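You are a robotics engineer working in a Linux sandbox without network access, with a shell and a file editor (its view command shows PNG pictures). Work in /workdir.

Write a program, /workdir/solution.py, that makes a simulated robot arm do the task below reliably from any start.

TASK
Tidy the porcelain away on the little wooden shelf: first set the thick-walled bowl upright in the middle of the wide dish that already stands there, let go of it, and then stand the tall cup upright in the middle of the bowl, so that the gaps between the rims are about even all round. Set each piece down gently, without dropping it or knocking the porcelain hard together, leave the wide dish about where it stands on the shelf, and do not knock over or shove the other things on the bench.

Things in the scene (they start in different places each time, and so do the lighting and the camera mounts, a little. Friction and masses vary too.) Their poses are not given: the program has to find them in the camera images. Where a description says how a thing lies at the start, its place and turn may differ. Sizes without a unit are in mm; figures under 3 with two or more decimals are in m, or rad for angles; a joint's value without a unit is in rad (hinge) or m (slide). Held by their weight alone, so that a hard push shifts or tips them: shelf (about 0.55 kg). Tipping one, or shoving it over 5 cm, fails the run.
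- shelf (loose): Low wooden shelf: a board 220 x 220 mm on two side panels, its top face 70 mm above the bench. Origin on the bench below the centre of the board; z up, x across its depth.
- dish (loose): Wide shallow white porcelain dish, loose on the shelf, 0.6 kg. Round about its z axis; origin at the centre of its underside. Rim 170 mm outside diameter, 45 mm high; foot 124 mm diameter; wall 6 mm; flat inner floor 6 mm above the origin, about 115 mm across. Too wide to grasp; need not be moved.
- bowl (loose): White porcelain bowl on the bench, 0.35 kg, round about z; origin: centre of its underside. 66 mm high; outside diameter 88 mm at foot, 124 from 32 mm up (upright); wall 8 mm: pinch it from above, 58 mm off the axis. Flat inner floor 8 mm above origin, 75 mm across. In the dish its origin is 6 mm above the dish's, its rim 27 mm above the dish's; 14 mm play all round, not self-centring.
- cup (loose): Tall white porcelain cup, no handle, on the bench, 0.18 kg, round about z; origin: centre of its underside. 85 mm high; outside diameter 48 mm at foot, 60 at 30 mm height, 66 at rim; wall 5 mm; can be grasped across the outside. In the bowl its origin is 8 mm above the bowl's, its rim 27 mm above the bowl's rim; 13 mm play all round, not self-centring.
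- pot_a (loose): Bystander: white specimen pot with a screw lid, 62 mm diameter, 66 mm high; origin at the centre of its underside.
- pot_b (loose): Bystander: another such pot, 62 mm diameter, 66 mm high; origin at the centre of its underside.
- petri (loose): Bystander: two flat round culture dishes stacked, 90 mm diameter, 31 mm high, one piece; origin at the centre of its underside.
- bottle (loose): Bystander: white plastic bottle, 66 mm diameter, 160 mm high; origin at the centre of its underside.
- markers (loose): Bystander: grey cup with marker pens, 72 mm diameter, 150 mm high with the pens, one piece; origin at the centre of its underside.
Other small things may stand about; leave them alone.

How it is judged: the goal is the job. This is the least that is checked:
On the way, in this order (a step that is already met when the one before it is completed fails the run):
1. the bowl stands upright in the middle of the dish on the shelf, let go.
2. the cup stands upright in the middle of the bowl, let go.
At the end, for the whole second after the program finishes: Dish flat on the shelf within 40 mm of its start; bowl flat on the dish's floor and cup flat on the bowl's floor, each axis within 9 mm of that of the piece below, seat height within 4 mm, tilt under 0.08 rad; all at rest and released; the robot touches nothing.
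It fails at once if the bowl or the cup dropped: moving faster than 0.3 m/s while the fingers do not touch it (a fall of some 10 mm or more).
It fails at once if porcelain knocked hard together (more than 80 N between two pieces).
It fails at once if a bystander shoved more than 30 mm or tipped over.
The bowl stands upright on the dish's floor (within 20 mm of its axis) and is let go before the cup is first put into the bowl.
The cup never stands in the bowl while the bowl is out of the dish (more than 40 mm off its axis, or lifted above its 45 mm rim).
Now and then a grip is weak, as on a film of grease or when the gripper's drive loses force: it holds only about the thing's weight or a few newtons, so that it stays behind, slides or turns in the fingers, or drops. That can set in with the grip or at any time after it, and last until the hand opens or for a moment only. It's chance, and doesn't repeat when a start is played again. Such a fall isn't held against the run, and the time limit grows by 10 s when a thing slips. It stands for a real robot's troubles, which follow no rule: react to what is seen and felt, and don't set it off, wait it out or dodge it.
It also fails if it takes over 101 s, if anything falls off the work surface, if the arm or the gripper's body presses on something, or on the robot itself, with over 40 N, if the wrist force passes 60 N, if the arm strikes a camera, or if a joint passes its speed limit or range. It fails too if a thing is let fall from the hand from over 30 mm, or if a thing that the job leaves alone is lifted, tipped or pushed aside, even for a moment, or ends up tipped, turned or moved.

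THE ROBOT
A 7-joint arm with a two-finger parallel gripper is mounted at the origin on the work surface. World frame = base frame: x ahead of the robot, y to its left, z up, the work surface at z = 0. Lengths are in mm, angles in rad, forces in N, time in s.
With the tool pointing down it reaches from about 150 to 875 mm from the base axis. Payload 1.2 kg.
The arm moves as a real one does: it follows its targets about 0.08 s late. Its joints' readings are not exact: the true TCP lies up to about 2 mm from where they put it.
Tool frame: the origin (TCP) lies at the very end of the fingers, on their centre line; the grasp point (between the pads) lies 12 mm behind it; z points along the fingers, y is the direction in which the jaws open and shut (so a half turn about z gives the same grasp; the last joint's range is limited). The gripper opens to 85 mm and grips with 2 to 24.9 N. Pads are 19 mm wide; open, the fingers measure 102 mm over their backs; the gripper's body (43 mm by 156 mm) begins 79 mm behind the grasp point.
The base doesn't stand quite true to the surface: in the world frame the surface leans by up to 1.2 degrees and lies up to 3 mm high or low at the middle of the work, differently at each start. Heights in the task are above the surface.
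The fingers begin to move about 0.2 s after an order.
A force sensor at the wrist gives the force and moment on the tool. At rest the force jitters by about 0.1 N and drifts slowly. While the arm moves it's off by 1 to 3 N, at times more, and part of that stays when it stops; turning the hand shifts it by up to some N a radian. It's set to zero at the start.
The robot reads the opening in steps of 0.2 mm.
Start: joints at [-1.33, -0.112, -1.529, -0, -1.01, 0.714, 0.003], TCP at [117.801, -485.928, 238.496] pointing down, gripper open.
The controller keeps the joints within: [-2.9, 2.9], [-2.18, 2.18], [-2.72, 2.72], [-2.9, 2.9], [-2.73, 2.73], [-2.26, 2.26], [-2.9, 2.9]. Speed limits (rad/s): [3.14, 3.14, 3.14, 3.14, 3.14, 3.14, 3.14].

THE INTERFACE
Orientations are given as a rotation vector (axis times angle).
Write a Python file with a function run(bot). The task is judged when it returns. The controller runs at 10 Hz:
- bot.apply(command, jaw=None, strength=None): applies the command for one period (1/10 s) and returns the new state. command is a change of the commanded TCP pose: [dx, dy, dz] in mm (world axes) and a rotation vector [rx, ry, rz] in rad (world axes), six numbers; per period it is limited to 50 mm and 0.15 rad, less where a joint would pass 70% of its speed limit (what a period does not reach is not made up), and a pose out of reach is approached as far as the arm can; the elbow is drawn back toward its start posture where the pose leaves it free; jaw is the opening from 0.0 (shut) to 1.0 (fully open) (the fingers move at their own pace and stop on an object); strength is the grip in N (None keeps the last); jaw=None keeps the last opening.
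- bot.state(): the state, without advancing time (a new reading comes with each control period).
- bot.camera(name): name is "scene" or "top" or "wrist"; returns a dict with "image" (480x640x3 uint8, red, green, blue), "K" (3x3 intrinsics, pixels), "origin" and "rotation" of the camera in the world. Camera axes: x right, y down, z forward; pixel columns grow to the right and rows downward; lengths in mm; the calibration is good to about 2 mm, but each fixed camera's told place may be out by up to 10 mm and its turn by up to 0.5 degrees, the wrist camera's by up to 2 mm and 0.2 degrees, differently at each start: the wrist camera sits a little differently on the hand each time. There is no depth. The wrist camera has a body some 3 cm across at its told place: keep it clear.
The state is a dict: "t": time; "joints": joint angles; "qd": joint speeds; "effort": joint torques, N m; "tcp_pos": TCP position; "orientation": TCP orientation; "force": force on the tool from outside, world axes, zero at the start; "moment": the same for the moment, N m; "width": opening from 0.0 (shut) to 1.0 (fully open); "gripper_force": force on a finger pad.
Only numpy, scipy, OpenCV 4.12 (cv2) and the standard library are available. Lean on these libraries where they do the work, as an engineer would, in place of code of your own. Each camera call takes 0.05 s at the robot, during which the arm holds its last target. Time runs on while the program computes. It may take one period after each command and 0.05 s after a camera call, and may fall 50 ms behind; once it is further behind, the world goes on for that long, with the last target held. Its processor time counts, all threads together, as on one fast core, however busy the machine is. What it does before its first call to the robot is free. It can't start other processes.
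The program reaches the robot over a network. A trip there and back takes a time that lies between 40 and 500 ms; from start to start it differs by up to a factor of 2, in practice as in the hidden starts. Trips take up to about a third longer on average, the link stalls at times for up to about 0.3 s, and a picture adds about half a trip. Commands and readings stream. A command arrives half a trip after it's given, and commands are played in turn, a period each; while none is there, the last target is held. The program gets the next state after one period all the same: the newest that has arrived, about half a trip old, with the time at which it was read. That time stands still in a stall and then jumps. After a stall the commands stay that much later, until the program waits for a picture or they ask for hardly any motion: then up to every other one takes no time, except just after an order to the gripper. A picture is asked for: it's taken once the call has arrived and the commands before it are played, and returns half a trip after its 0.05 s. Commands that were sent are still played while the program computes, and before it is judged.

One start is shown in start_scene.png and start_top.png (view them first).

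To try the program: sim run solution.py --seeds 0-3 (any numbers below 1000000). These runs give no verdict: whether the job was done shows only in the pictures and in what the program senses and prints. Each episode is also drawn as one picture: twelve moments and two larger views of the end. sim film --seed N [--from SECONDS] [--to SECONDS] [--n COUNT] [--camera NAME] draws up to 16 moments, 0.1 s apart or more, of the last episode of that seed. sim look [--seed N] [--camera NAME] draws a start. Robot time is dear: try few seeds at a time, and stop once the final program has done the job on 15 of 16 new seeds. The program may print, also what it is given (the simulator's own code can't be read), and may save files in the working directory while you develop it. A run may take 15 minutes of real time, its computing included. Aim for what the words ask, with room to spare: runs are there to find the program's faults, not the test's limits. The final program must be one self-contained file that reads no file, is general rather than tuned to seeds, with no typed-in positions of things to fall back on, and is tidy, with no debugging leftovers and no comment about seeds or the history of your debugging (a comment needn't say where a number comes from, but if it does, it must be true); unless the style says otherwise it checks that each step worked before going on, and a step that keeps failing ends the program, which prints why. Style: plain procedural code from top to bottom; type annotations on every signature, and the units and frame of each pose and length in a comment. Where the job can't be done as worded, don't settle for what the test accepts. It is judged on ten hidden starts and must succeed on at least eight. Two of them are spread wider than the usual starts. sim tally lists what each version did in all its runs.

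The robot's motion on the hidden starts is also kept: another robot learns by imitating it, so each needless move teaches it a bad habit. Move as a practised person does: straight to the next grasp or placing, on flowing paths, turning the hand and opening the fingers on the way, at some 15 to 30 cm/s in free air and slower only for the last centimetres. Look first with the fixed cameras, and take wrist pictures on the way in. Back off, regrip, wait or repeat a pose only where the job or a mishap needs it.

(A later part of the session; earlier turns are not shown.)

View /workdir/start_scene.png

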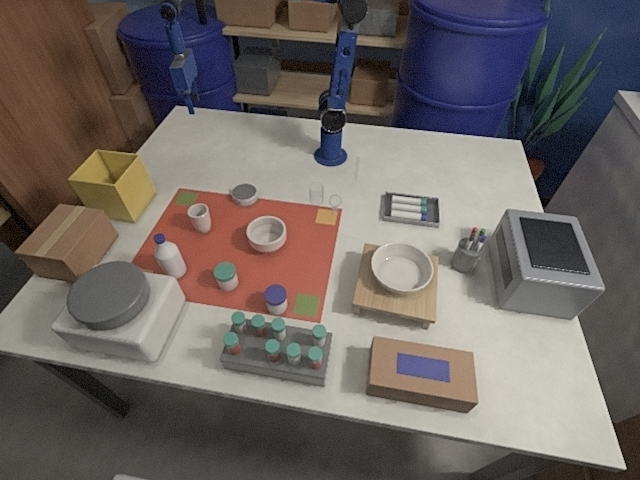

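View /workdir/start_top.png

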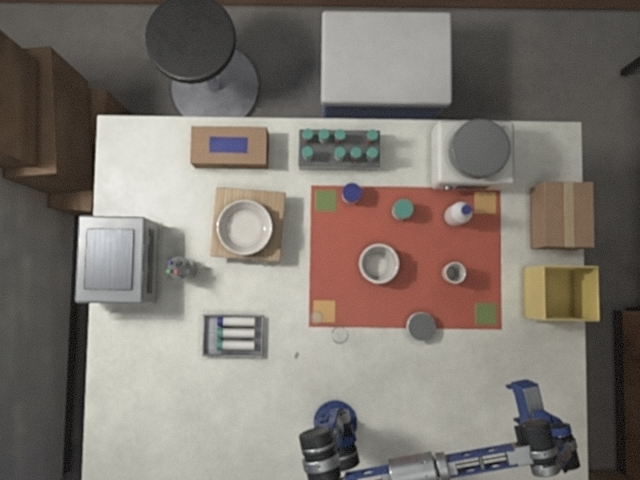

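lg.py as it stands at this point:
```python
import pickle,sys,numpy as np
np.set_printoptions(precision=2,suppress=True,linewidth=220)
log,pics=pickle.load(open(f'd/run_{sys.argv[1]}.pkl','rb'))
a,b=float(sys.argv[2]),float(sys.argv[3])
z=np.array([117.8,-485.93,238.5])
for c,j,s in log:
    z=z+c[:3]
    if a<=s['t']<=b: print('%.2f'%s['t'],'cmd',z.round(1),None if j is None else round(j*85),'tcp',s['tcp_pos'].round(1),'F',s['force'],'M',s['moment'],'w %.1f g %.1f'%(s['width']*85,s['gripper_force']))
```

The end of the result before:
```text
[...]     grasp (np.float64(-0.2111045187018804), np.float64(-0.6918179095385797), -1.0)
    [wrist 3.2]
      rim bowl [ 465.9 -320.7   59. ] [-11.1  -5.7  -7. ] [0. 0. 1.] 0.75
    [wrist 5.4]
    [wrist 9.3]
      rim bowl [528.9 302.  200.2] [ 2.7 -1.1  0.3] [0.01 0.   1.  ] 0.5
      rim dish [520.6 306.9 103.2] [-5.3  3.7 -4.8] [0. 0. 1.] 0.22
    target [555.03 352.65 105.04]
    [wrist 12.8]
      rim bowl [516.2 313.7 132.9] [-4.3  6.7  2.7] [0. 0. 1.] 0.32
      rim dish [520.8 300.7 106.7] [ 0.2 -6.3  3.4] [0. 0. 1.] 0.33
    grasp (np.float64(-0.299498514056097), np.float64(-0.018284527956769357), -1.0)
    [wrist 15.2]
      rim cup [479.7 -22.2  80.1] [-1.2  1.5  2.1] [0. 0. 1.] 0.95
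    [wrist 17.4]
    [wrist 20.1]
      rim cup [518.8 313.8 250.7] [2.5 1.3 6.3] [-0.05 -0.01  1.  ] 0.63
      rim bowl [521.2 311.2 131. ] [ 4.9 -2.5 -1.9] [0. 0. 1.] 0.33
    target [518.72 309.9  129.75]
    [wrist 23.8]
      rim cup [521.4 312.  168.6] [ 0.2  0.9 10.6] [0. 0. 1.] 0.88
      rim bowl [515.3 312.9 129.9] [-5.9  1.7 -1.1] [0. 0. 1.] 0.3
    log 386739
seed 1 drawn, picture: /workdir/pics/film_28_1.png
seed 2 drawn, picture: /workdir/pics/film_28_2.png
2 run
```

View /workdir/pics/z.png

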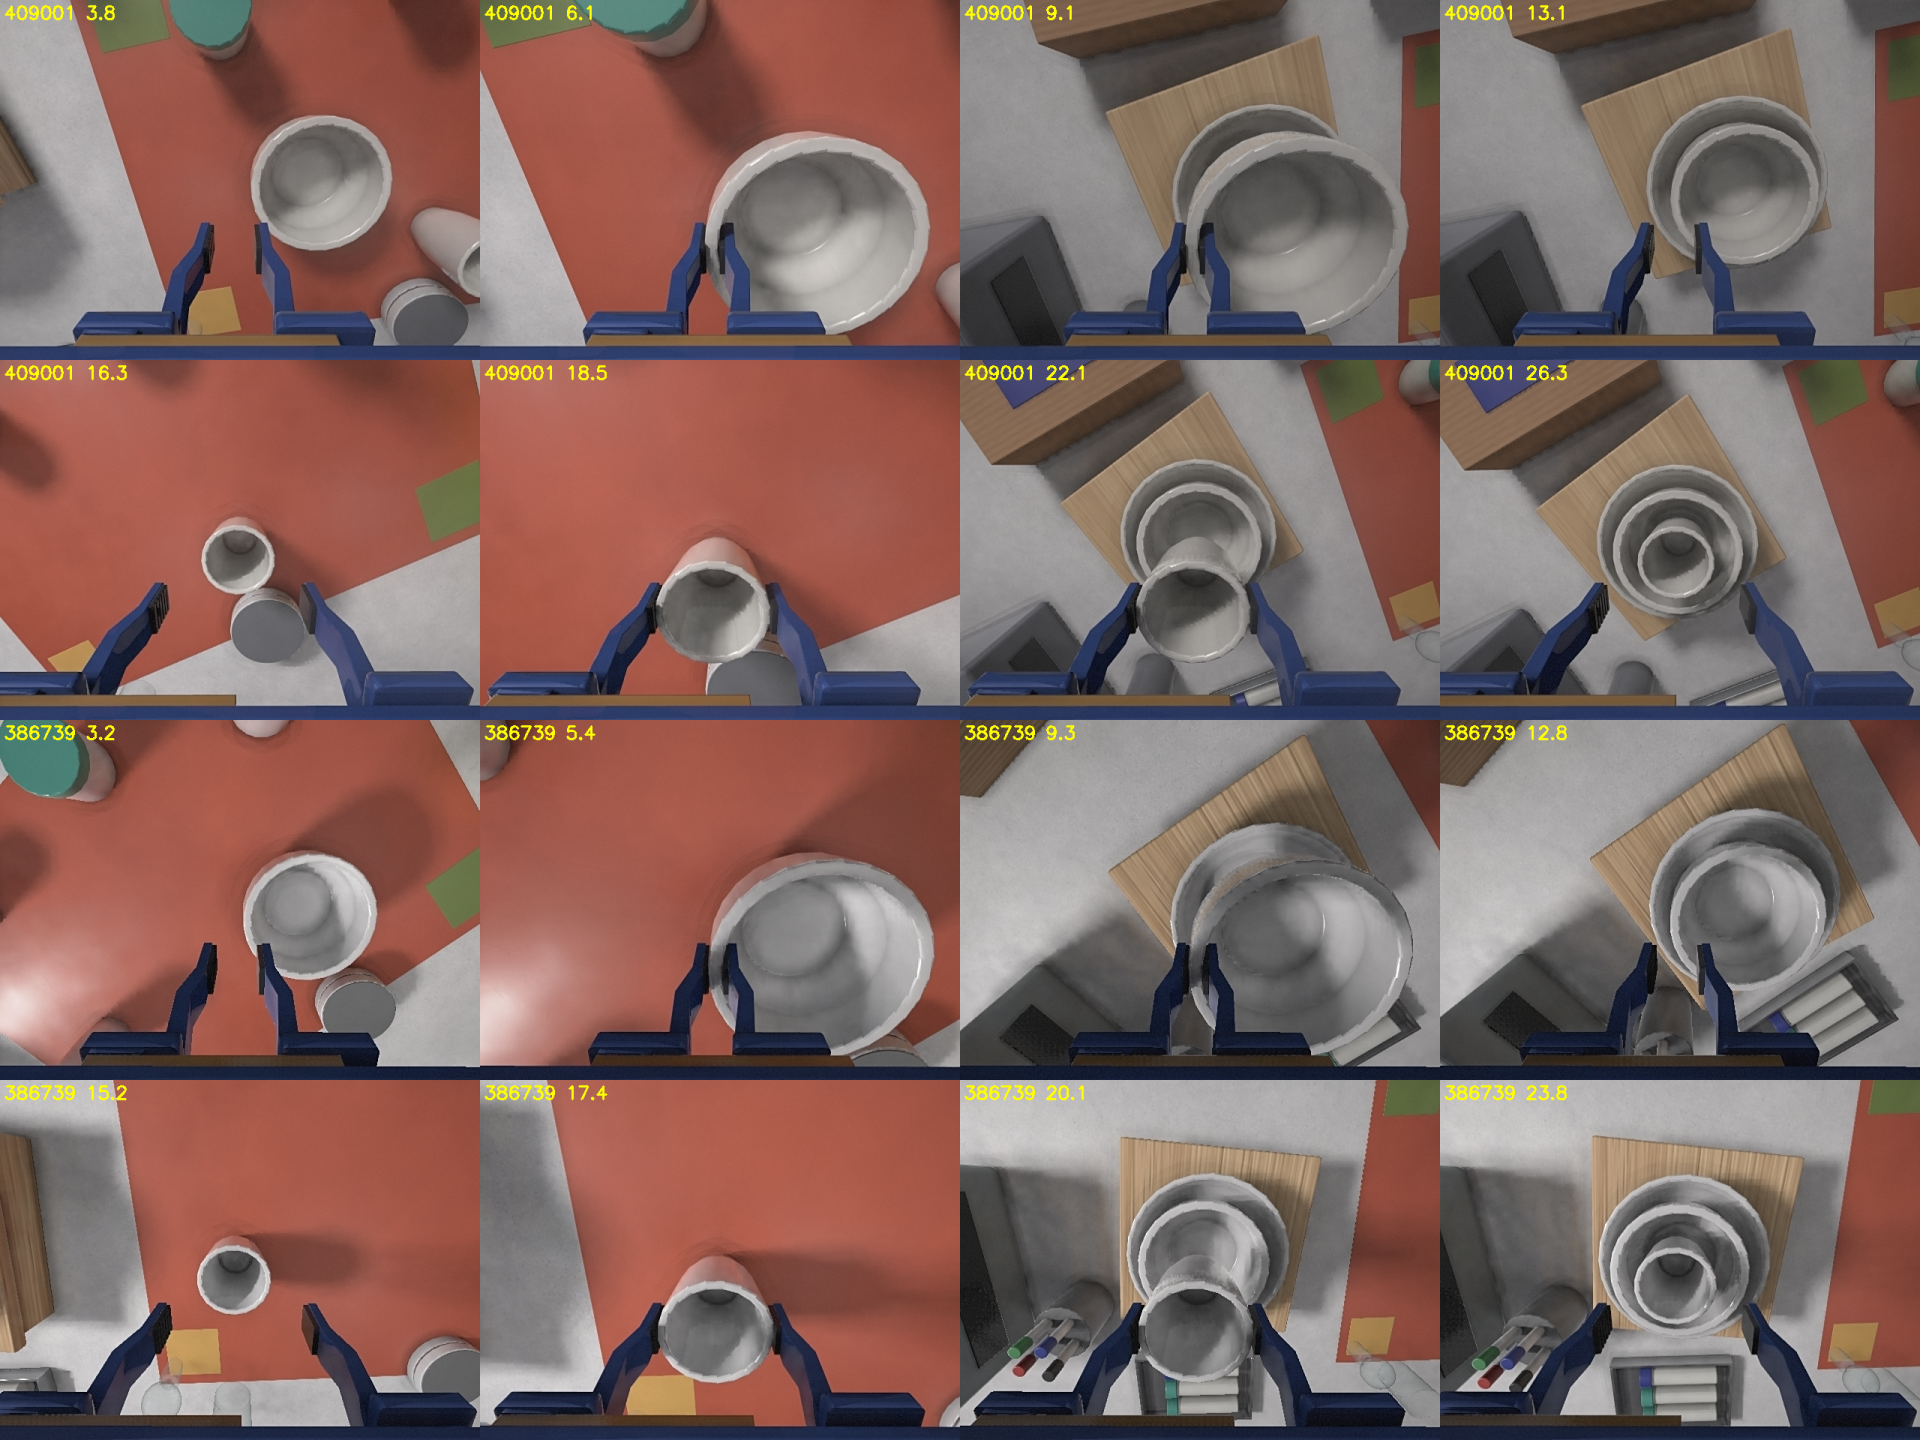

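```bash
cd /workdir; python3 lg.py 386739 3.5 12.5; python3 lg.py 386739 20 23;  python3 lg.py 409001 10 12.3; python3 lg.py 409001 17 25.3
```

```text
3.58 cmd [ 506.8 -275.8   94.5] None tcp [ 511.1 -275.6  121.6] F [0.91 0.42 0.97] M [ 0.01 -0.03  0.  ] w 26.1 g 0.0
3.66 cmd [ 505.4 -276.1   82.3] None tcp [ 509.1 -275.7  111.9] F [-0.44 -0.82 -0.28] M [ 0.01  0.01 -0.01] w 26.1 g 0.0
3.77 cmd [ 504.4 -276.3   70.1] None tcp [ 506.9 -275.8   98.2] F [-0.9   0.98 -0.37] M [ 0.   -0.02  0.01] w 26.1 g 0.0
3.88 cmd [ 503.6 -276.5   57.9] None tcp [ 506.1 -276.4   86.1] F [-0.28  0.83  1.07] M [ 0.01 -0.02 -0.01] w 26.1 g 0.0
3.98 cmd [ 503.1 -276.6   45.7] None tcp [ 505.1 -276.6   75.1] F [ 0.35  0.84 -0.06] M [ 0.01  0.01 -0.  ] w 26.1 g 0.0
4.08 cmd [ 502.9 -276.6   36.6] None tcp [ 503.6 -276.4   62.8] F [ 1.54 -0.45 -0.72] M [ 0.02 -0.01  0.01] w 26.1 g 0.0
4.17 cmd [ 502.9 -276.6   33.5] None tcp [ 503.2 -276.6   51.7] F [-2.37  0.72  0.41] M [ 0.02 -0.02  0.  ] w 26.1 g 0.0
4.28 cmd [ 502.9 -276.6   33.5] 0 tcp [ 502.6 -276.4   40. ] F [0.64 0.32 0.36] M [ 0.03 -0.01 -0.01] w 26.1 g 0.0
4.38 cmd [ 502.9 -276.6   33.5] 0 tcp [ 502.3 -276.3   34.2] F [-0.47  0.03  0.06] M [ 0.01  0.03 -0.02] w 26.1 g 0.0
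4.47 cmd [ 502.9 -276.6   33.5] 0 tcp [ 502.7 -276.5   33.2] F [0.13 0.56 0.58] M [ 0.01 -0.01 -0.02] w 26.1 g 0.0
4.57 cmd [ 502.9 -276.6   33.5] 0 tcp [ 503.  -276.7   33.2] F [0.5  0.36 0.3 ] M [ 0.    0.   -0.01] w 25.4 g 0.0
4.67 cmd [ 502.9 -276.6   33.5] 0 tcp [ 502.8 -276.6   33.2] F [0.4  0.27 0.46] M [ 0.02  0.01 -0.  ] w 16.0 g 0.0
4.78 cmd [ 502.9 -276.6   33.5] 0 tcp [ 502.9 -276.5   33.2] F [ 0.85 -0.07  0.31] M [0.11 0.02 0.01] w 8.8 g 26.7
4.88 cmd [ 502.9 -276.6   33.5] 0 tcp [ 503.4 -276.7   33.2] F [ 0.86 -0.11 -0.13] M [ 0.16 -0.07  0.01] w 8.8 g 26.6
4.97 cmd [ 502.9 -276.6   33.5] 0 tcp [ 503.4 -276.7   33.2] F [ 0.59 -0.07 -0.24] M [ 0.16 -0.07 -0.01] w 8.8 g 26.6
5.08 cmd [ 502.9 -276.6   33.5] 0 tcp [ 503.4 -276.7   33.2] F [ 0.69  0.1  -0.08] M [ 0.15 -0.07 -0.01] w 8.8 g 26.6
5.17 cmd [ 502.9 -276.6   33.5] 0 tcp [ 503.4 -276.7   33.2] F [ 0.65  0.16 -0.06] M [ 0.17 -0.04 -0.  ] w 8.8 g 26.6
5.57 cmd [ 502.9 -276.6   35. ] None tcp [ 503.4 -276.7   33.2] F [ 0.76 -0.01 -0.08] M [ 0.17 -0.06 -0.  ] w 8.8 g 26.6
5.67 cmd [ 502.9 -276.6   41.2] None tcp [ 503.4 -276.7   33.2] F [ 0.76 -0.01 -0.07] M [ 0.18 -0.07 -0.02] w 8.8 g 26.6
5.74 cmd [ 502.9 -276.6   54.9] None tcp [ 503.4 -276.7   33.2] F [1.13 0.04 0.21] M [ 0.18 -0.12  0.01] w 8.8 g 26.7
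5.88 cmd [ 502.9 -276.6   76.1] None tcp [ 499.1 -274.6   34.5] F [ 0.46 -1.39 -4.65] M [ 0.23 -0.14 -0.  ] w 8.8 g 26.5
5.95 cmd [ 502.9 -276.6  102. ] None tcp [ 495.9 -272.9   41.3] F [-1.7   0.46 -5.53] M [ 0.28  0.03 -0.08] w 8.8 g 26.3
6.06 cmd [ 502.9 -276.6  129.4] None tcp [ 500.7 -275.4   62.5] F [-1.05 -0.11 -2.03] M [ 0.2  -0.16 -0.  ] w 8.8 g 26.5
6.16 cmd [ 502.9 -276.6  156.8] None tcp [ 503.  -276.7   89.5] F [ 0.83  0.79 -3.66] M [ 0.21 -0.16 -0.01] w 8.8 g 26.5
6.27 cmd [ 503.2 -272.9  183.8] None tcp [ 502.4 -276.4  119.8] F [-0.08 -2.72 -3.22] M [ 0.19 -0.12  0.  ] w 8.8 g 26.5
6.38 cmd [ 504.5 -259.6  207.4] None tcp [ 502.5 -276.4  147.6] F [-0.15  1.4  -4.66] M [ 0.2  -0.13  0.01] w 8.8 g 26.5
6.47 cmd [ 506.7 -236.5  221.3] None tcp [ 503.  -276.   172.5] F [ 1.43  1.47 -2.8 ] M [ 0.15 -0.17  0.01] w 8.8 g 26.5
6.56 cmd [ 509.3 -209.6  225.4] None tcp [ 501.7 -273.   196.1] F [ 2.29 -2.1  -4.84] M [ 0.05 -0.13 -0.  ] w 8.8 g 26.5
6.67 cmd [ 512.  -182.4  225.5] None tcp [ 504.1 -252.7  216.9] F [-1.7  -2.66 -4.64] M [-0.   -0.06 -0.01] w 8.8 g 26.5
6.77 cmd [ 514.6 -155.1  225.5] None tcp [ 508.6 -224.2  227.3] F [ 2.39  1.   -3.32] M [ 0.17 -0.08 -0.  ] w 8.8 g 26.5
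6.87 cmd [ 517.2 -127.8  225.5] None tcp [ 513.6 -194.8  230.8] F [ 1.87  0.68 -1.55] M [ 0.21 -0.18  0.01] w 8.8 g 26.5
6.96 cmd [ 519.8 -100.6  225.5] None tcp [ 515.5 -169.3  230.5] F [ 0.45 -0.13 -3.32] M [ 0.17 -0.09 -0.  ] w 8.8 g 26.5
7.07 cmd [522.4 -73.3 225.5] None tcp [ 518.5 -139.3  230.3] F [-0.31  1.01 -3.65] M [ 0.21 -0.11  0.01] w 8.8 g 26.4
7.16 cmd [525.1 -46.  225.5] None tcp [ 521.  -114.3  230.3] F [ 2.   -0.33 -2.12] M [ 0.21 -0.13 -0.  ] w 8.8 g 26.5
7.27 cmd [527.7 -18.8 225.5] None tcp [523.8 -84.6 230.4] F [ 0.17 -1.81 -1.38] M [ 0.19 -0.13 -0.01] w 8.8 g 26.5
7.35 cmd [530.3   8.5 225.5] None tcp [526.  -61.8 230.4] F [-1.84  0.51 -3.98] M [ 0.18 -0.11  0.  ] w 8.8 g 26.5
7.47 cmd [532.9  35.8 225.5] None tcp [528.8 -29.8 230.4] F [ 1.19 -0.71 -3.65] M [ 0.19 -0.16  0.  ] w 8.8 g 26.5
7.55 cmd [535.5  63.  225.5] None tcp [529.6  -7.  230. ] F [ 1.18 -0.3  -2.72] M [ 0.16 -0.11  0.01] w 8.8 g 26.5
7.67 cmd [538.2  90.3 225.5] None tcp [531.1  24.8 228.7] F [ 1.2   0.1  -3.41] M [ 0.2  -0.09 -0.  ] w 8.8 g 26.4
7.75 cmd [540.8 117.6 225.5] None tcp [533.6  47.5 228.8] F [ 0.34 -0.27 -5.45] M [ 0.18 -0.15 -0.01] w 8.8 g 26.5
7.86 cmd [543.4 144.8 225.5] None tcp [536.3  77.  228.9] F [-2.29 -1.08 -3.5 ] M [ 0.2  -0.12 -0.01] w 8.8 g 26.5
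7.97 cmd [546.  172.1 225.5] None tcp [539.1 106.5 228.9] F [-0.41 -1.3  -3.28] M [ 0.19 -0.12  0.  ] w 8.8 g 26.5
8.07 cmd [548.7 199.4 225.5] None tcp [541.7 133.7 229. ] F [-1.22  0.58 -1.81] M [ 0.19 -0.12  0.  ] w 8.8 g 26.5
8.17 cmd [551.3 226.6 225.5] None tcp [544.3 161.  229. ] F [ 0.58 -1.78 -3.55] M [ 0.18 -0.11 -0.02] w 8.8 g 26.5
8.27 cmd [553.9 253.9 225.5] None tcp [546.9 188.2 229.1] F [-0.62  0.   -4.57] M [ 0.19 -0.14 -0.01] w 8.8 g 26.5
8.37 cmd [556.5 281.2 225.4] None tcp [549.5 215.4 229.1] F [-0.4  -0.33 -3.61] M [ 0.18 -0.12  0.  ] w 8.8 g 26.5
8.46 cmd [559.1 308.2 222.2] None tcp [551.9 240.4 229.2] F [ 2.55 -1.23 -3.98] M [ 0.17 -0.12  0.  ] w 8.8 g 26.5
8.56 cmd [561.4 331.4 211.3] None tcp [554.5 267.6 229.2] F [ 0.81 -0.08 -4.99] M [ 0.18 -0.12 -0.02] w 8.8 g 26.5
8.67 cmd [562.5 343.7 194.5] None tcp [557.6 297.2 227.8] F [ 1.07  0.98 -3.78] M [ 0.18 -0.11  0.01] w 8.8 g 26.5
8.76 cmd [562.8 346.9 181.2] None tcp [560.3 320.7 221.8] F [ 1.6   0.77 -3.99] M [ 0.22 -0.15 -0.01] w 8.8 g 26.5
8.86 cmd [562.9 347.3 175. ] None tcp [561.5 339.2 207.9] F [-0.84  0.14 -3.71] M [ 0.29 -0.13 -0.01] w 8.8 g 26.4
8.97 cmd [562.9 347.4 173.5] None tcp [563.4 347.9 191.9] F [-0.11  0.68 -4.4 ] M [ 0.3  -0.18  0.  ] w 8.8 g 26.5
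9.35 cmd [562.1 347.9 170.4] None tcp [563.3 347.7 174.8] F [ 0.41 -0.05 -3.52] M [ 0.2  -0.12 -0.  ] w 8.8 g 26.5
9.47 cmd [559.9 349.1 161.2] None tcp [563.2 347.6 174.3] F [ 0.21 -0.09 -3.34] M [ 0.19 -0.11 -0.01] w 8.8 g 26.5
9.57 cmd [557.7 350.5 148.7] None tcp [563.1 347.6 171.6] F [ 0.88 -0.53 -3.13] M [ 0.17 -0.15  0.  ] w 8.8 g 26.5
9.62 cmd [556.2 351.4 136. ] None tcp [562.7 347.7 168.3] F [-0.09 -0.44 -3.47] M [ 0.18 -0.14 -0.  ] w 8.8 g 26.5
9.78 cmd [555.3 351.9 123.3] None tcp [558.8 349.1 151.2] F [ 0.2  -0.96 -5.06] M [ 0.24 -0.19  0.  ] w 8.8 g 26.5
9.86 cmd [555.  352.1 113.7] None tcp [556.2 349.4 146.5] F [-0.39 -0.36 -3.87] M [ 0.12 -0.02 -0.08] w 8.8 g 26.4
9.97 cmd [555.  352.1 110.5] None tcp [558.5 352.  138.1] F [ 1.09 -0.62 -1.77] M [ 0.26 -0.29 -0.01] w 8.8 g 26.5
10.07 cmd [555.  352.1 109.7] None tcp [554.9 351.6 124.6] F [-0.61 -0.9  -2.2 ] M [ 0.15 -0.07 -0.07] w 8.8 g 26.4
10.17 cmd [555.  352.1 108.9] None tcp [554.9 352.2 117.7] F [-0.85 -1.03  8.19] M [-0.13  0.06 -0.01] w 8.8 g 26.7
10.27 cmd [555.  352.1 108.1] None tcp [555.3 352.6 117.5] F [-2.15 -1.65 12.22] M [-0.33  0.54 -0.03] w 8.8 g 26.6
10.35 cmd [555.  352.1 107.3] None tcp [555.4 352.6 117.4] F [-2.63 -1.34 12.61] M [-0.39  0.61 -0.03] w 8.8 g 26.6
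10.47 cmd [555.  352.1 106.5] None tcp [555.5 352.7 117.4] F [-2.96 -1.7  13.75] M [-0.48  0.66 -0.05] w 8.8 g 26.6
10.54 cmd [555.  352.1 105.7] None tcp [555.5 352.7 117.3] F [-3.14 -1.72 14.56] M [-0.5   0.72 -0.03] w 8.8 g 26.6
10.66 cmd [555.  352.1 104.9] None tcp [555.6 352.8 117.3] F [-3.26 -1.65 15.94] M [-0.53  0.8  -0.04] w 8.8 g 26.6
10.78 cmd [555.  352.1 104.9] None tcp [555.7 352.9 117.2] F [-3.6  -1.77 17.54] M [-0.56  0.88 -0.05] w 8.8 g 26.6
10.87 cmd [555.  352.1 104.9] None tcp [555.8 353.  117.2] F [-4.01 -2.11 18.55] M [-0.62  0.94 -0.04] w 8.8 g 26.6
10.97 cmd [555.  352.1 104.9] None tcp [555.9 353.1 117.1] F [-4.12 -2.16 19.44] M [-0.67  0.96 -0.06] w 8.8 g 26.6
11.07 cmd [555.  352.1 104.9] None tcp [555.9 353.1 117.1] F [-4.18 -2.43 19.5 ] M [-0.69  0.99 -0.06] w 8.8 g 26.6
11.17 cmd [555.  352.1 104.9] 26 tcp [555.9 353.1 117.1] F [-4.18 -2.38 19.52] M [-0.71  0.99 -0.07] w 8.8 g 26.6
11.27 cmd [555.  352.1 104.9] 26 tcp [555.9 353.1 117.1] F [-4.05 -2.48 19.51] M [-0.69  0.99 -0.06] w 8.8 g 26.6
11.37 cmd [555.  352.1 104.9] 26 tcp [555.9 353.1 117.1] F [-4.06 -2.47 19.59] M [-0.7   1.01 -0.08] w 8.8 g 26.6
11.47 cmd [555.  352.1 104.9] 26 tcp [555.9 353.1 117.1] F [-4.18 -2.45 19.48] M [-0.7   1.01 -0.05] w 8.8 g 26.6
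11.56 cmd [555.  352.1 104.9] 26 tcp [558.1 354.4 114.4] F [ 0.91 -0.19  1.29] M [-0.03  0.04 -0.01] w 11.6 g 0.3
11.66 cmd [555.  352.1 104.9] 26 tcp [554.3 349.7 108.9] F [-3.21 -2.88  5.49] M [-0.43  0.53  0.01] w 22.3 g 2.6
11.77 cmd [555.  352.1 106.6] None tcp [556.4 347.7 107. ] F [-0.94 -1.43  3.83] M [-0.22  0.27  0.01] w 25.6 g 1.4
11.88 cmd [555.  352.1 113.2] None tcp [556.4 347.5 106.3] F [-1.55 -2.38  5.73] M [-0.3   0.35  0.04] w 25.8 g 2.1
11.97 cmd [555.  352.1 126.6] None tcp [556.4 347.5 106.3] F [-1.83 -2.47  6.27] M [-0.36  0.35  0.01] w 26.1 g 2.3
12.07 cmd [555.  352.1 144.9] None tcp [556.4 347.5 106.3] F [-1.4  -2.39  5.77] M [-0.31  0.31  0.02] w 26.1 g 2.1
12.17 cmd [555.  352.1 163.2] None tcp [555.7 347.3 107.4] F [ 1.27  0.03 -2.04] M [-0.1  -0.04  0.  ] w 26.1 g 0.1
12.27 cmd [555.  352.1 176.6] None tcp [552.7 350.3 117.7] F [ 1.02 -1.54 -0.62] M [ 0.02  0.02 -0.  ] w 26.1 g 0.0
12.37 cmd [555.  352.1 183.2] None tcp [552.6 354.8 138. ] F [-0.6   0.99 -0.57] M [-0.01 -0.02  0.  ] w 26.1 g 0.0
12.47 cmd [555.  352.1 184.9] None tcp [554.6 355.4 161.1] F [ 0.1  -1.58  0.68] M [-0.    0.01  0.01] w 26.1 g 0.0
20.24 cmd [516.4 312.9 217.3] None tcp [516.5 312.6 221.9] F [-0.06  0.19 -2.56] M [ 0.01 -0.   -0.01] w 65.9 g 24.9
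20.33 cmd [516.8 312.2 208.2] None tcp [517.  312.8 221.4] F [ 0.05 -0.31 -2.17] M [ 0.01 -0.   -0.01] w 65.9 g 24.9
20.43 cmd [517.3 311.5 196.1] None tcp [517.4 313.2 219.2] F [-0.17  0.13 -1.89] M [ 0. -0.  0.] w 65.9 g 24.9
20.54 cmd [517.8 310.8 183.9] None tcp [517.2 313.2 211.3] F [-0.11  0.48 -2.92] M [ 0.02 -0.01  0.  ] w 65.9 g 24.9
20.63 cmd [518.1 310.2 171.8] None tcp [517.  312.5 200.4] F [ 0.08  1.99 -2.2 ] M [ 0.02 -0.01  0.  ] w 65.9 g 24.9
20.75 cmd [518.4 309.8 159.6] None tcp [517.2 311.4 185.5] F [ 0.42  1.4  -1.6 ] M [ 0.03 -0.01  0.01] w 65.9 g 24.9
20.84 cmd [518.6 309.5 147.4] None tcp [517.7 310.7 174.4] F [-0.53 -0.14 -2.38] M [ 0.03 -0.02 -0.  ] w 65.9 g 24.9
20.95 cmd [518.7 309.4 138.3] None tcp [518.1 310.  162.4] F [ 0.44 -0.66 -1.89] M [ 0.02 -0.   -0.01] w 65.9 g 24.9
21.04 cmd [518.7 309.3 135.2] None tcp [518.8 309.8 151.4] F [ 0.03  1.74 -0.81] M [ 0.02 -0.03  0.  ] w 65.9 g 24.9
21.13 cmd [518.7 309.3 134.4] None tcp [518.4 309.7 145.6] F [-3.37 -1.64 14.83] M [-0.16  0.31 -0.  ] w 65.9 g 24.6
21.24 cmd [518.7 309.3 133.6] None tcp [518.8 309.8 145.6] F [-5.8  -2.19 21.84] M [-0.52  0.91 -0.  ] w 65.9 g 24.5
21.35 cmd [518.7 309.3 132.8] None tcp [519.7 310.2 145.6] F [-5.13 -2.5  21.65] M [-0.66  0.85 -0.03] w 65.9 g 24.5
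21.45 cmd [518.7 309.3 132. ] None tcp [519.7 310.2 145.6] F [-5.62 -2.88 22.71] M [-0.72  0.91 -0.04] w 65.9 g 24.5
21.53 cmd [518.7 309.3 131.2] None tcp [519.7 310.2 145.5] F [-5.72 -2.94 23.83] M [-0.76  0.96 -0.05] w 65.9 g 24.5
21.63 cmd [518.7 309.3 130.4] None tcp [519.8 310.2 145.5] F [-6.17 -3.18 25.07] M [-0.83  1.03 -0.02] w 65.9 g 24.5
21.73 cmd [518.7 309.3 129.6] None tcp [519.8 310.2 145.5] F [-6.4  -3.38 26.48] M [-0.88  1.08 -0.04] w 65.9 g 24.4
21.83 cmd [518.7 309.3 129.6] None tcp [519.8 310.2 145.5] F [-6.58 -3.85 27.6 ] M [-0.95  1.13 -0.04] w 65.9 g 24.4
21.93 cmd [518.7 309.3 129.6] None tcp [519.9 310.2 145.5] F [-7.01 -4.14 28.96] M [-1.02  1.19 -0.05] w 65.9 g 24.4
22.05 cmd [518.7 309.3 129.6] None tcp [521.2 310.8 145.5] F [-5.4  -3.6  27.57] M [-0.95  0.99 -0.06] w 65.9 g 24.4
22.12 cmd [518.7 309.3 129.6] None tcp [521.3 310.9 145.5] F [-5.66 -3.13 27.31] M [-0.96  0.98 -0.08] w 65.9 g 24.4
22.24 cmd [518.7 309.3 129.6] 85 tcp [521.3 310.9 145.5] F [-5.53 -3.16 27.09] M [-0.94  0.97 -0.07] w 65.9 g 24.4
22.34 cmd [518.7 309.3 129.6] 85 tcp [521.3 310.9 145.5] F [-5.59 -3.2  27.26] M [-0.97  0.98 -0.08] w 65.9 g 24.4
22.43 cmd [518.7 309.3 129.6] 85 tcp [521.3 310.9 145.5] F [-5.75 -3.22 27.31] M [-0.96  0.99 -0.06] w 65.9 g 24.4
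22.54 cmd [518.7 309.3 129.6] 85 tcp [523.2 312.1 143.5] F [ 0.13 -1.34  1.78] M [-0.06 -0.   -0.04] w 67.2 g 0.1
22.64 cmd [518.7 309.3 129.6] 85 tcp [518.5 309.3 132.7] F [-1.46 -1.7   1.17] M [-0.11  0.17  0.  ] w 78.0 g 0.0
22.74 cmd [518.7 309.3 129.6] 85 tcp [519.6 310.  129.9] F [0.39 0.01 0.38] M [ 0.03 -0.03 -0.  ] w 84.1 g 0.0
22.85 cmd [518.7 309.3 131.3] None tcp [518.1 309.1 129.2] F [-0.21  0.19 -0.15] M [-0.01 -0.01 -0.  ] w 85.0 g 0.0
22.94 cmd [518.7 309.3 137.9] None tcp [518.3 309.2 129.1] F [ 0.02  0.12 -0.06] M [ 0.02 -0.   -0.01] w 85.0 g 0.0
10.08 cmd [644.6 349.1 118.3] None tcp [645.1 349.3 122.6] F [ 0.63  0.68 -3.42] M [ 0.23 -0.02 -0.02] w 7.9 g 24.8
10.19 cmd [644.6 349.1 117.5] None tcp [645.2 349.4 122.2] F [ 0.48  1.   -2.96] M [ 0.23 -0.01 -0.01] w 7.9 g 24.8
10.30 cmd [644.6 349.1 116.7] None tcp [645.  349.4 120.6] F [ 1.08  0.17 -3.44] M [ 0.21 -0.   -0.02] w 7.9 g 24.8
10.39 cmd [644.6 349.1 115.9] None tcp [644.8 349.3 119. ] F [ 0.34  0.62 -3.46] M [ 0.22 -0.01 -0.01] w 7.9 g 24.8
10.48 cmd [644.6 349.1 115.1] None tcp [644.8 349.2 117.7] F [ 0.82  0.71 -3.21] M [ 0.24 -0.   -0.02] w 7.9 g 24.8
10.57 cmd [644.6 349.1 114.3] None tcp [644.7 349.2 116.6] F [ 0.26  1.   -3.73] M [ 0.23 -0.01 -0.01] w 7.9 g 24.8
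10.69 cmd [644.6 349.1 113.5] None tcp [644.7 349.2 115.4] F [ 0.25  0.55 -3.46] M [ 0.22 -0.01 -0.02] w 7.9 g 24.8
10.79 cmd [644.6 349.1 112.7] None tcp [644.8 349.3 115.2] F [ 0.24  1.04 -2.02] M [ 0.13  0.04 -0.02] w 7.9 g 24.8
10.88 cmd [644.6 349.1 111.9] None tcp [644.8 349.4 115. ] F [ 0.44  1.14 -1.14] M [ 0.1   0.02 -0.05] w 7.9 g 24.8
10.99 cmd [644.6 349.1 111.1] None tcp [644.8 349.5 114.7] F [0.52 1.39 0.16] M [ 0.03  0.   -0.02] w 7.9 g 24.8
11.08 cmd [644.6 349.1 111.1] None tcp [644.8 349.6 114.4] F [-0.28  1.69  1.96] M [-0.06  0.05 -0.04] w 7.9 g 24.8
11.19 cmd [644.6 349.1 111.1] None tcp [644.9 349.7 114.2] F [-0.71  1.38  4.25] M [-0.16  0.17 -0.06] w 7.9 g 24.8
11.28 cmd [644.6 349.1 111.1] None tcp [645.  349.7 114.2] F [-1.02  0.91  5.61] M [-0.22  0.25 -0.06] w 7.9 g 24.8
11.39 cmd [644.6 349.1 111.1] None tcp [645.  349.7 114.2] F [-1.02  0.79  5.58] M [-0.22  0.28 -0.07] w 7.9 g 24.8
11.48 cmd [644.6 349.1 111.1] 26 tcp [645.  349.7 114.2] F [-1.15  0.67  5.76] M [-0.24  0.27 -0.07] w 7.9 g 24.8
11.58 cmd [644.6 349.1 111.1] 26 tcp [645.  349.7 114.2] F [-1.09  0.72  5.77] M [-0.25  0.28 -0.07] w 7.9 g 24.8
11.68 cmd [644.6 349.1 111.1] 26 tcp [645.  349.7 114.2] F [-1.23  0.6   5.72] M [-0.25  0.27 -0.08] w 7.9 g 24.8
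11.79 cmd [644.6 349.1 111.1] 26 tcp [645.6 349.9 113.8] F [0.67 1.02 0.61] M [ 0.02  0.02 -0.02] w 9.4 g 0.0
11.89 cmd [644.6 349.1 111.1] 26 tcp [645.5 349.8 110.6] F [0.11 1.53 0.72] M [ 0.02 -0.01 -0.02] w 19.9 g 0.0
11.98 cmd [644.6 349.1 111.1] 26 tcp [644.4 349.2 109.8] F [ 0.85 -0.04 -0.03] M [ 0.02 -0.01 -0.01] w 25.2 g 0.0
12.08 cmd [644.6 349.1 112.7] None tcp [644.3 349.3 109.8] F [ 0.72  0.72 -0.51] M [ 0.02 -0.   -0.01] w 25.8 g 0.0
12.19 cmd [644.6 349.1 119.4] None tcp [644.2 349.1 109.8] F [0.29 0.84 0.27] M [ 0.02 -0.02 -0.02] w 26.1 g 0.0
12.29 cmd [644.6 349.1 132.7] None tcp [643.8 348.9 109.7] F [0.62 0.65 0.35] M [ 0.01 -0.01 -0.01] w 26.1 g 0.0
17.01 cmd [ 424.7 -242.5   75.4] None tcp [ 425.  -242.2  100.3] F [0.64 0.35 0.53] M [ 0.01  0.   -0.01] w 85.0 g 0.0
17.10 cmd [ 424.7 -242.5   66.2] None tcp [ 424.9 -242.2   89.3] F [ 0.04  1.14 -0.3 ] M [ 0.02 -0.01  0.  ] w 85.0 g 0.0
17.20 cmd [ 424.7 -242.5   63.2] None tcp [ 424.9 -242.2   77.3] F [ 0.1   1.36 -1.36] M [ 0.02 -0.01 -0.01] w 85.0 g 0.0
17.29 cmd [ 424.7 -242.5   63.2] 0 tcp [ 424.6 -242.    68.2] F [ 0.77 -0.05 -0.58] M [ 0.03  0.   -0.01] w 85.0 g 0.0
17.40 cmd [ 424.7 -242.5   63.2] 0 tcp [ 424.4 -241.9   63.3] F [ 0.42  0.14 -0.84] M [ 0.03 -0.01 -0.01] w 85.0 g 0.0
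17.51 cmd [ 424.7 -242.5   63.2] 0 tcp [ 424.9 -242.2   63. ] F [ 0.54  0.51 -0.27] M [ 0.01 -0.01  0.  ] w 85.0 g 0.0
17.61 cmd [ 424.7 -242.5   63.2] 0 tcp [ 424.9 -242.2   63. ] F [0.07 0.68 0.02] M [ 0.01 -0.01 -0.01] w 81.5 g 0.0
17.70 cmd [ 424.7 -242.5   63.2] 0 tcp [ 424.9 -242.2   63. ] F [ 0.34  0.85 -0.17] M [ 0.02  0.01 -0.01] w 70.9 g 0.0
17.80 cmd [ 424.7 -242.5   63.2] 0 tcp [ 424.9 -242.5   63.1] F [0.18 0.75 0.53] M [ 0.01 -0.   -0.01] w 65.0 g 24.9
17.89 cmd [ 424.7 -242.5   63.2] 0 tcp [ 424.9 -242.6   63.1] F [0.47 0.92 0.72] M [ 0.04 -0.04 -0.02] w 65.0 g 24.9
18.01 cmd [ 424.7 -242.5   63.2] 0 tcp [ 424.9 -242.6   63.1] F [0.5  1.01 0.55] M [ 0.08 -0.02 -0.02] w 65.0 g 24.9
18.10 cmd [ 424.7 -242.5   63.2] 0 tcp [ 424.9 -242.6   63.1] F [0.67 1.03 0.56] M [ 0.08 -0.05 -0.01] w 65.0 g 24.9
18.20 cmd [ 424.7 -242.5   63.2] 0 tcp [ 424.9 -242.6   63.1] F [0.62 1.08 0.51] M [ 0.08 -0.06 -0.01] w 65.0 g 24.9
18.60 cmd [ 424.7 -242.5   64.6] None tcp [ 424.9 -242.6   63.1] F [0.42 1.04 0.37] M [ 0.07 -0.07 -0.02] w 65.0 g 24.9
18.71 cmd [ 424.7 -242.5   70.7] None tcp [ 424.9 -242.6   63.1] F [0.5  0.87 0.35] M [ 0.08 -0.05 -0.02] w 65.0 g 24.9
18.80 cmd [ 424.7 -242.5   84. ] None tcp [ 424.9 -242.6   63.1] F [ 0.76  0.87 -0.63] M [ 0.07 -0.05 -0.02] w 65.0 g 24.9
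18.90 cmd [ 424.7 -242.5  104.5] None tcp [ 421.  -240.5   65.3] F [ 0.28 -0.19 -2.09] M [ 0.02  0.   -0.01] w 65.0 g 24.9
19.01 cmd [ 424.7 -242.5  129.6] None tcp [ 420.7 -240.3   78.6] F [-0.44  0.81 -3.27] M [ 0.01 -0.01  0.  ] w 65.0 g 24.9
19.11 cmd [ 424.7 -242.5  156.2] None tcp [ 424.5 -242.5  100. ] F [ 0.45  0.2  -3.32] M [-0.02 -0.06  0.  ] w 65.0 g 24.9
19.20 cmd [ 424.8 -242.3  182.7] None tcp [ 423.8 -242.1  122.1] F [-0.75 -0.36 -2.19] M [0.01 0.   0.  ] w 65.0 g 24.9
19.30 cmd [ 426.4 -238.1  208.8] None tcp [ 423.5 -241.9  148.7] F [ 0.36 -0.18 -3.36] M [ 0.01 -0.01 -0.  ] w 65.0 g 24.9
19.40 cmd [ 431.6 -225.1  231. ] None tcp [ 424.  -242.2  175.7] F [ 1.31 -1.41 -2.13] M [0.02 0.   0.01] w 65.0 g 24.9
19.49 cmd [ 440.2 -203.8  243.8] None tcp [ 424.5 -239.9  199.8] F [-0.42  0.63 -1.48] M [ 0.05  0.01 -0.01] w 65.0 g 24.9
19.60 cmd [ 449.9 -179.4  247.4] None tcp [ 428.  -231.8  225.5] F [-0.92 -1.24  0.03] M [-0.1   0.06 -0.  ] w 65.0 g 24.9
19.71 cmd [ 459.8 -154.8  247.5] None tcp [ 437.1 -210.6  242.3] F [-0.96 -1.73 -0.04] M [-0.03  0.01 -0.01] w 65.0 g 24.9
19.80 cmd [ 469.7 -130.1  247.5] None tcp [ 446.5 -187.1  247.7] F [ 2.74 -0.91 -1.39] M [ 0.07 -0.03 -0.02] w 65.0 g 24.9
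19.90 cmd [ 479.5 -105.5  247.5] None tcp [ 456.  -161.8  248.7] F [ 0.05  1.25 -1.94] M [ 0.07 -0.01 -0.01] w 65.0 g 24.9
20.01 cmd [489.4 -80.8 247.5] None tcp [ 465.8 -134.7  249.5] F [-0.57 -0.18 -1.63] M [ 0.01 -0.   -0.01] w 65.0 g 24.9
20.10 cmd [499.3 -56.2 247.5] None tcp [ 474.8 -112.2  249.6] F [-0.69  1.8  -2.92] M [ 0.01  0.   -0.02] w 65.0 g 24.9
20.21 cmd [509.2 -31.5 247.5] None tcp [485.4 -85.7 249.7] F [-0.37  2.51 -1.04] M [ 0.02  0.   -0.  ] w 65.0 g 24.9
20.30 cmd [519.   -6.8 247.5] None tcp [494.5 -63.3 249.7] F [ 0.03  0.34 -2.7 ] M [ 0.03 -0.01 -0.  ] w 65.0 g 24.9
20.40 cmd [528.9  17.8 247.5] None tcp [503.5 -38.9 249.8] F [-0.93  0.27 -2.69] M [ 0.02  0.02 -0.01] w 65.0 g 24.9
20.50 cmd [538.8  42.5 247.5] None tcp [513.5 -14.7 249.8] F [ 0.94  1.19 -2.45] M [ 0.01 -0.02 -0.03] w 65.0 g 24.9
20.61 cmd [548.6  67.1 247.5] None tcp [524.1  11.8 249.9] F [-0.79 -1.9  -2.6 ] M [ 0.02 -0.01 -0.  ] w 65.0 g 24.9
20.70 cmd [558.5  91.8 247.5] None tcp [533.1  34.3 249.9] F [ 1.98  0.67 -0.7 ] M [ 0.02  0.01 -0.02] w 65.0 g 24.9
20.80 cmd [568.4 116.4 247.5] None tcp [542.9  59.  249.9] F [-0.16 -0.66 -2.22] M [ 0.01  0.   -0.02] w 65.0 g 24.9
20.91 cmd [578.2 141.1 247.5] None tcp [553.5  85.8 250. ] F [-1.58 -1.33 -2.61] M [ 0.03  0.   -0.01] w 65.0 g 24.9
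21.01 cmd [588.1 165.8 247.5] None tcp [563.3 110.6 250. ] F [ 0.91  2.35 -0.84] M [ 0.02 -0.01 -0.01] w 65.0 g 24.9
21.10 cmd [598.  190.4 247.5] None tcp [572.2 133.5 250.1] F [ 0.52  0.77 -2.02] M [ 0.01 -0.   -0.01] w 65.0 g 24.9
21.20 cmd [607.9 215.1 247.5] None tcp [581.9 158.5 250.1] F [-0.96  1.59 -3.96] M [-0.01 -0.03 -0.01] w 65.0 g 24.9
21.31 cmd [617.7 239.7 247.3] None tcp [592.5 185.1 250.1] F [-0.15  0.4  -2.53] M [ 0.02  0.   -0.  ] w 65.0 g 24.9
21.41 cmd [627.  263.  245.6] None tcp [602.2 209.8 250.2] F [ 0.21 -0.98 -1.16] M [ 0.02 -0.01 -0.  ] w 65.0 g 24.9
21.49 cmd [634.5 281.5 241.1] None tcp [610.4 230.3 250.2] F [-0.1  -0.25 -3.24] M [ 0.02 -0.01 -0.03] w 65.0 g 24.9
21.60 cmd [638.6 291.8 234.1] None tcp [620.8 256.2 249.1] F [-2.06 -0.8  -1.64] M [0.01 0.   0.  ] w 65.0 g 24.9
21.70 cmd [639.5 294.  228.7] None tcp [630.2 277.4 245.5] F [ 0.73  0.6  -0.14] M [ 0.   -0.01 -0.01] w 65.0 g 24.9
21.81 cmd [639.5 294.2 227.2] None tcp [635.2 291.4 238.5] F [ 0.04  1.52 -0.16] M [ 0.06  0.03 -0.01] w 65.0 g 24.9
22.19 cmd [639.6 294.  224.4] None tcp [639.4 295.  230.1] F [ 0.18  0.79 -1.84] M [ 0.01  0.01 -0.01] w 65.0 g 24.9
22.28 cmd [639.8 293.6 216. ] None tcp [639.8 294.7 229.3] F [ 0.51  0.49 -1.13] M [ 0.02  0.01 -0.01] w 65.0 g 24.9
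22.38 cmd [640.  293.1 204.9] None tcp [640.  294.3 226.3] F [ 0.13  0.47 -1.11] M [ 0.    0.02 -0.03] w 65.0 g 24.9
22.48 cmd [640.2 292.7 193.7] None tcp [640.2 293.9 218.6] F [ 0.24 -0.32 -0.77] M [ 0.03  0.02 -0.01] w 65.0 g 24.9
22.57 cmd [640.3 292.4 182.5] None tcp [640.  293.3 209.1] F [ 1.11  1.22 -1.7 ] M [ 0.01  0.02 -0.01] w 65.0 g 24.9
22.68 cmd [640.4 292.1 171.3] None tcp [639.9 292.6 196.1] F [ 1.09 -0.18 -1.52] M [ 0.02  0.02 -0.01] w 65.0 g 24.9
22.79 cmd [640.5 292.  160.1] None tcp [640.4 292.4 184. ] F [ 0.    0.83 -1.63] M [ 0.01 -0.01 -0.01] w 65.0 g 24.9
22.88 cmd [640.5 291.9 151.7] None tcp [640.4 292.1 173.9] F [ 0.38  1.13 -1.63] M [ 0.02  0.02 -0.02] w 65.0 g 24.9
22.99 cmd [640.5 291.9 148.9] None tcp [640.5 292.  161.8] F [ 1.41  0.82 -1.23] M [ 0.03 -0.01 -0.01] w 65.0 g 24.9
23.08 cmd [640.5 291.9 148.1] None tcp [640.2 291.8 153.3] F [ 0.61  1.62 -2.97] M [ 0.03  0.   -0.01] w 65.0 g 24.9
23.18 cmd [640.5 291.9 147.3] None tcp [640.  291.7 148.8] F [ 0.66  0.64 -2.05] M [ 0.02  0.02 -0.01] w 65.0 g 24.9
23.27 cmd [640.5 291.9 146.5] None tcp [640.6 291.9 148.2] F [ 0.37  0.73 -1.67] M [ 0.03  0.   -0.01] w 65.0 g 24.9
23.38 cmd [640.5 291.9 145.7] None tcp [640.8 292.  147.9] F [ 0.4   0.65 -1.48] M [ 0.03  0.   -0.  ] w 65.0 g 24.9
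23.49 cmd [640.5 291.9 144.9] None tcp [640.8 292.  147.1] F [ 0.5   0.21 -1.94] M [ 0.02  0.   -0.02] w 65.0 g 24.9
23.58 cmd [640.5 291.9 144.1] None tcp [640.7 291.9 146.2] F [-0.12  0.88 -1.63] M [ 0.01 -0.   -0.01] w 65.0 g 24.9
23.69 cmd [640.5 291.9 143.3] None tcp [640.6 291.9 145.2] F [ 0.56  0.84 -1.89] M [ 0.03 -0.   -0.  ] w 65.0 g 24.9
23.77 cmd [640.5 291.9 142.5] None tcp [640.6 291.9 144.5] F [ 0.44  0.54 -1.63] M [ 0.01  0.01 -0.01] w 65.0 g 24.9
23.88 cmd [640.5 291.9 141.7] None tcp [640.6 291.9 143.6] F [ 0.5   0.76 -1.7 ] M [0.02 0.   0.  ] w 65.0 g 24.9
23.99 cmd [640.5 291.9 140.9] None tcp [640.6 291.9 142.7] F [ 0.69  1.33 -1.78] M [ 0.01  0.   -0.02] w 65.0 g 24.9
24.08 cmd [640.5 291.9 140.1] None tcp [640.6 291.9 142.5] F [-0.17  0.72  0.07] M [-0.02  0.08 -0.01] w 65.0 g 24.9
24.19 cmd [640.5 291.9 139.3] None tcp [640.8 292.  142.4] F [-0.54  0.33  2.04] M [-0.1   0.16 -0.01] w 65.0 g 24.9
24.29 cmd [640.5 291.9 139.3] None tcp [641.  292.  142.4] F [-0.65  0.16  4.09] M [-0.19  0.23 -0.02] w 65.0 g 24.8
24.39 cmd [640.5 291.9 139.3] None tcp [641.2 292.1 142.3] F [-1.51 -0.04  6.18] M [-0.29  0.33 -0.04] w 65.0 g 24.8
24.47 cmd [640.5 291.9 139.3] None tcp [641.3 292.1 142.3] F [-1.42  0.01  6.38] M [-0.28  0.32 -0.04] w 65.0 g 24.8
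24.58 cmd [640.5 291.9 139.3] None tcp [641.3 292.1 142.3] F [-1.34  0.05  6.29] M [-0.31  0.34 -0.04] w 65.0 g 24.8
24.69 cmd [640.5 291.9 139.3] 85 tcp [641.3 292.1 142.3] F [-1.45 -0.    6.33] M [-0.3   0.35 -0.03] w 65.0 g 24.8
24.78 cmd [640.5 291.9 139.3] 85 tcp [641.3 292.1 142.3] F [-1.45  0.14  6.36] M [-0.31  0.34 -0.05] w 65.0 g 24.8
24.89 cmd [640.5 291.9 139.3] 85 tcp [641.3 292.1 142.3] F [-1.59 -0.1   6.52] M [-0.33  0.35 -0.04] w 65.0 g 24.8
24.98 cmd [640.5 291.9 139.3] 85 tcp [641.4 292.2 142.3] F [-1.18 -0.4   4.48] M [-0.2   0.29 -0.02] w 65.7 g 4.8
25.09 cmd [640.5 291.9 139.3] 85 tcp [642.3 292.6 139.3] F [1.31 0.82 0.45] M [ 0.02 -0.01 -0.02] w 77.3 g 0.0
25.18 cmd [640.5 291.9 139.3] 85 tcp [641.3 292.2 138.6] F [1.04 0.98 0.48] M [ 0.04 -0.01 -0.  ] w 83.6 g 0.0
25.28 cmd [640.5 291.9 141. ] None tcp [641.3 292.2 138.5] F [0.65 0.95 0.46] M [ 0.01 -0.02 -0.01] w 85.0 g 0.0
```

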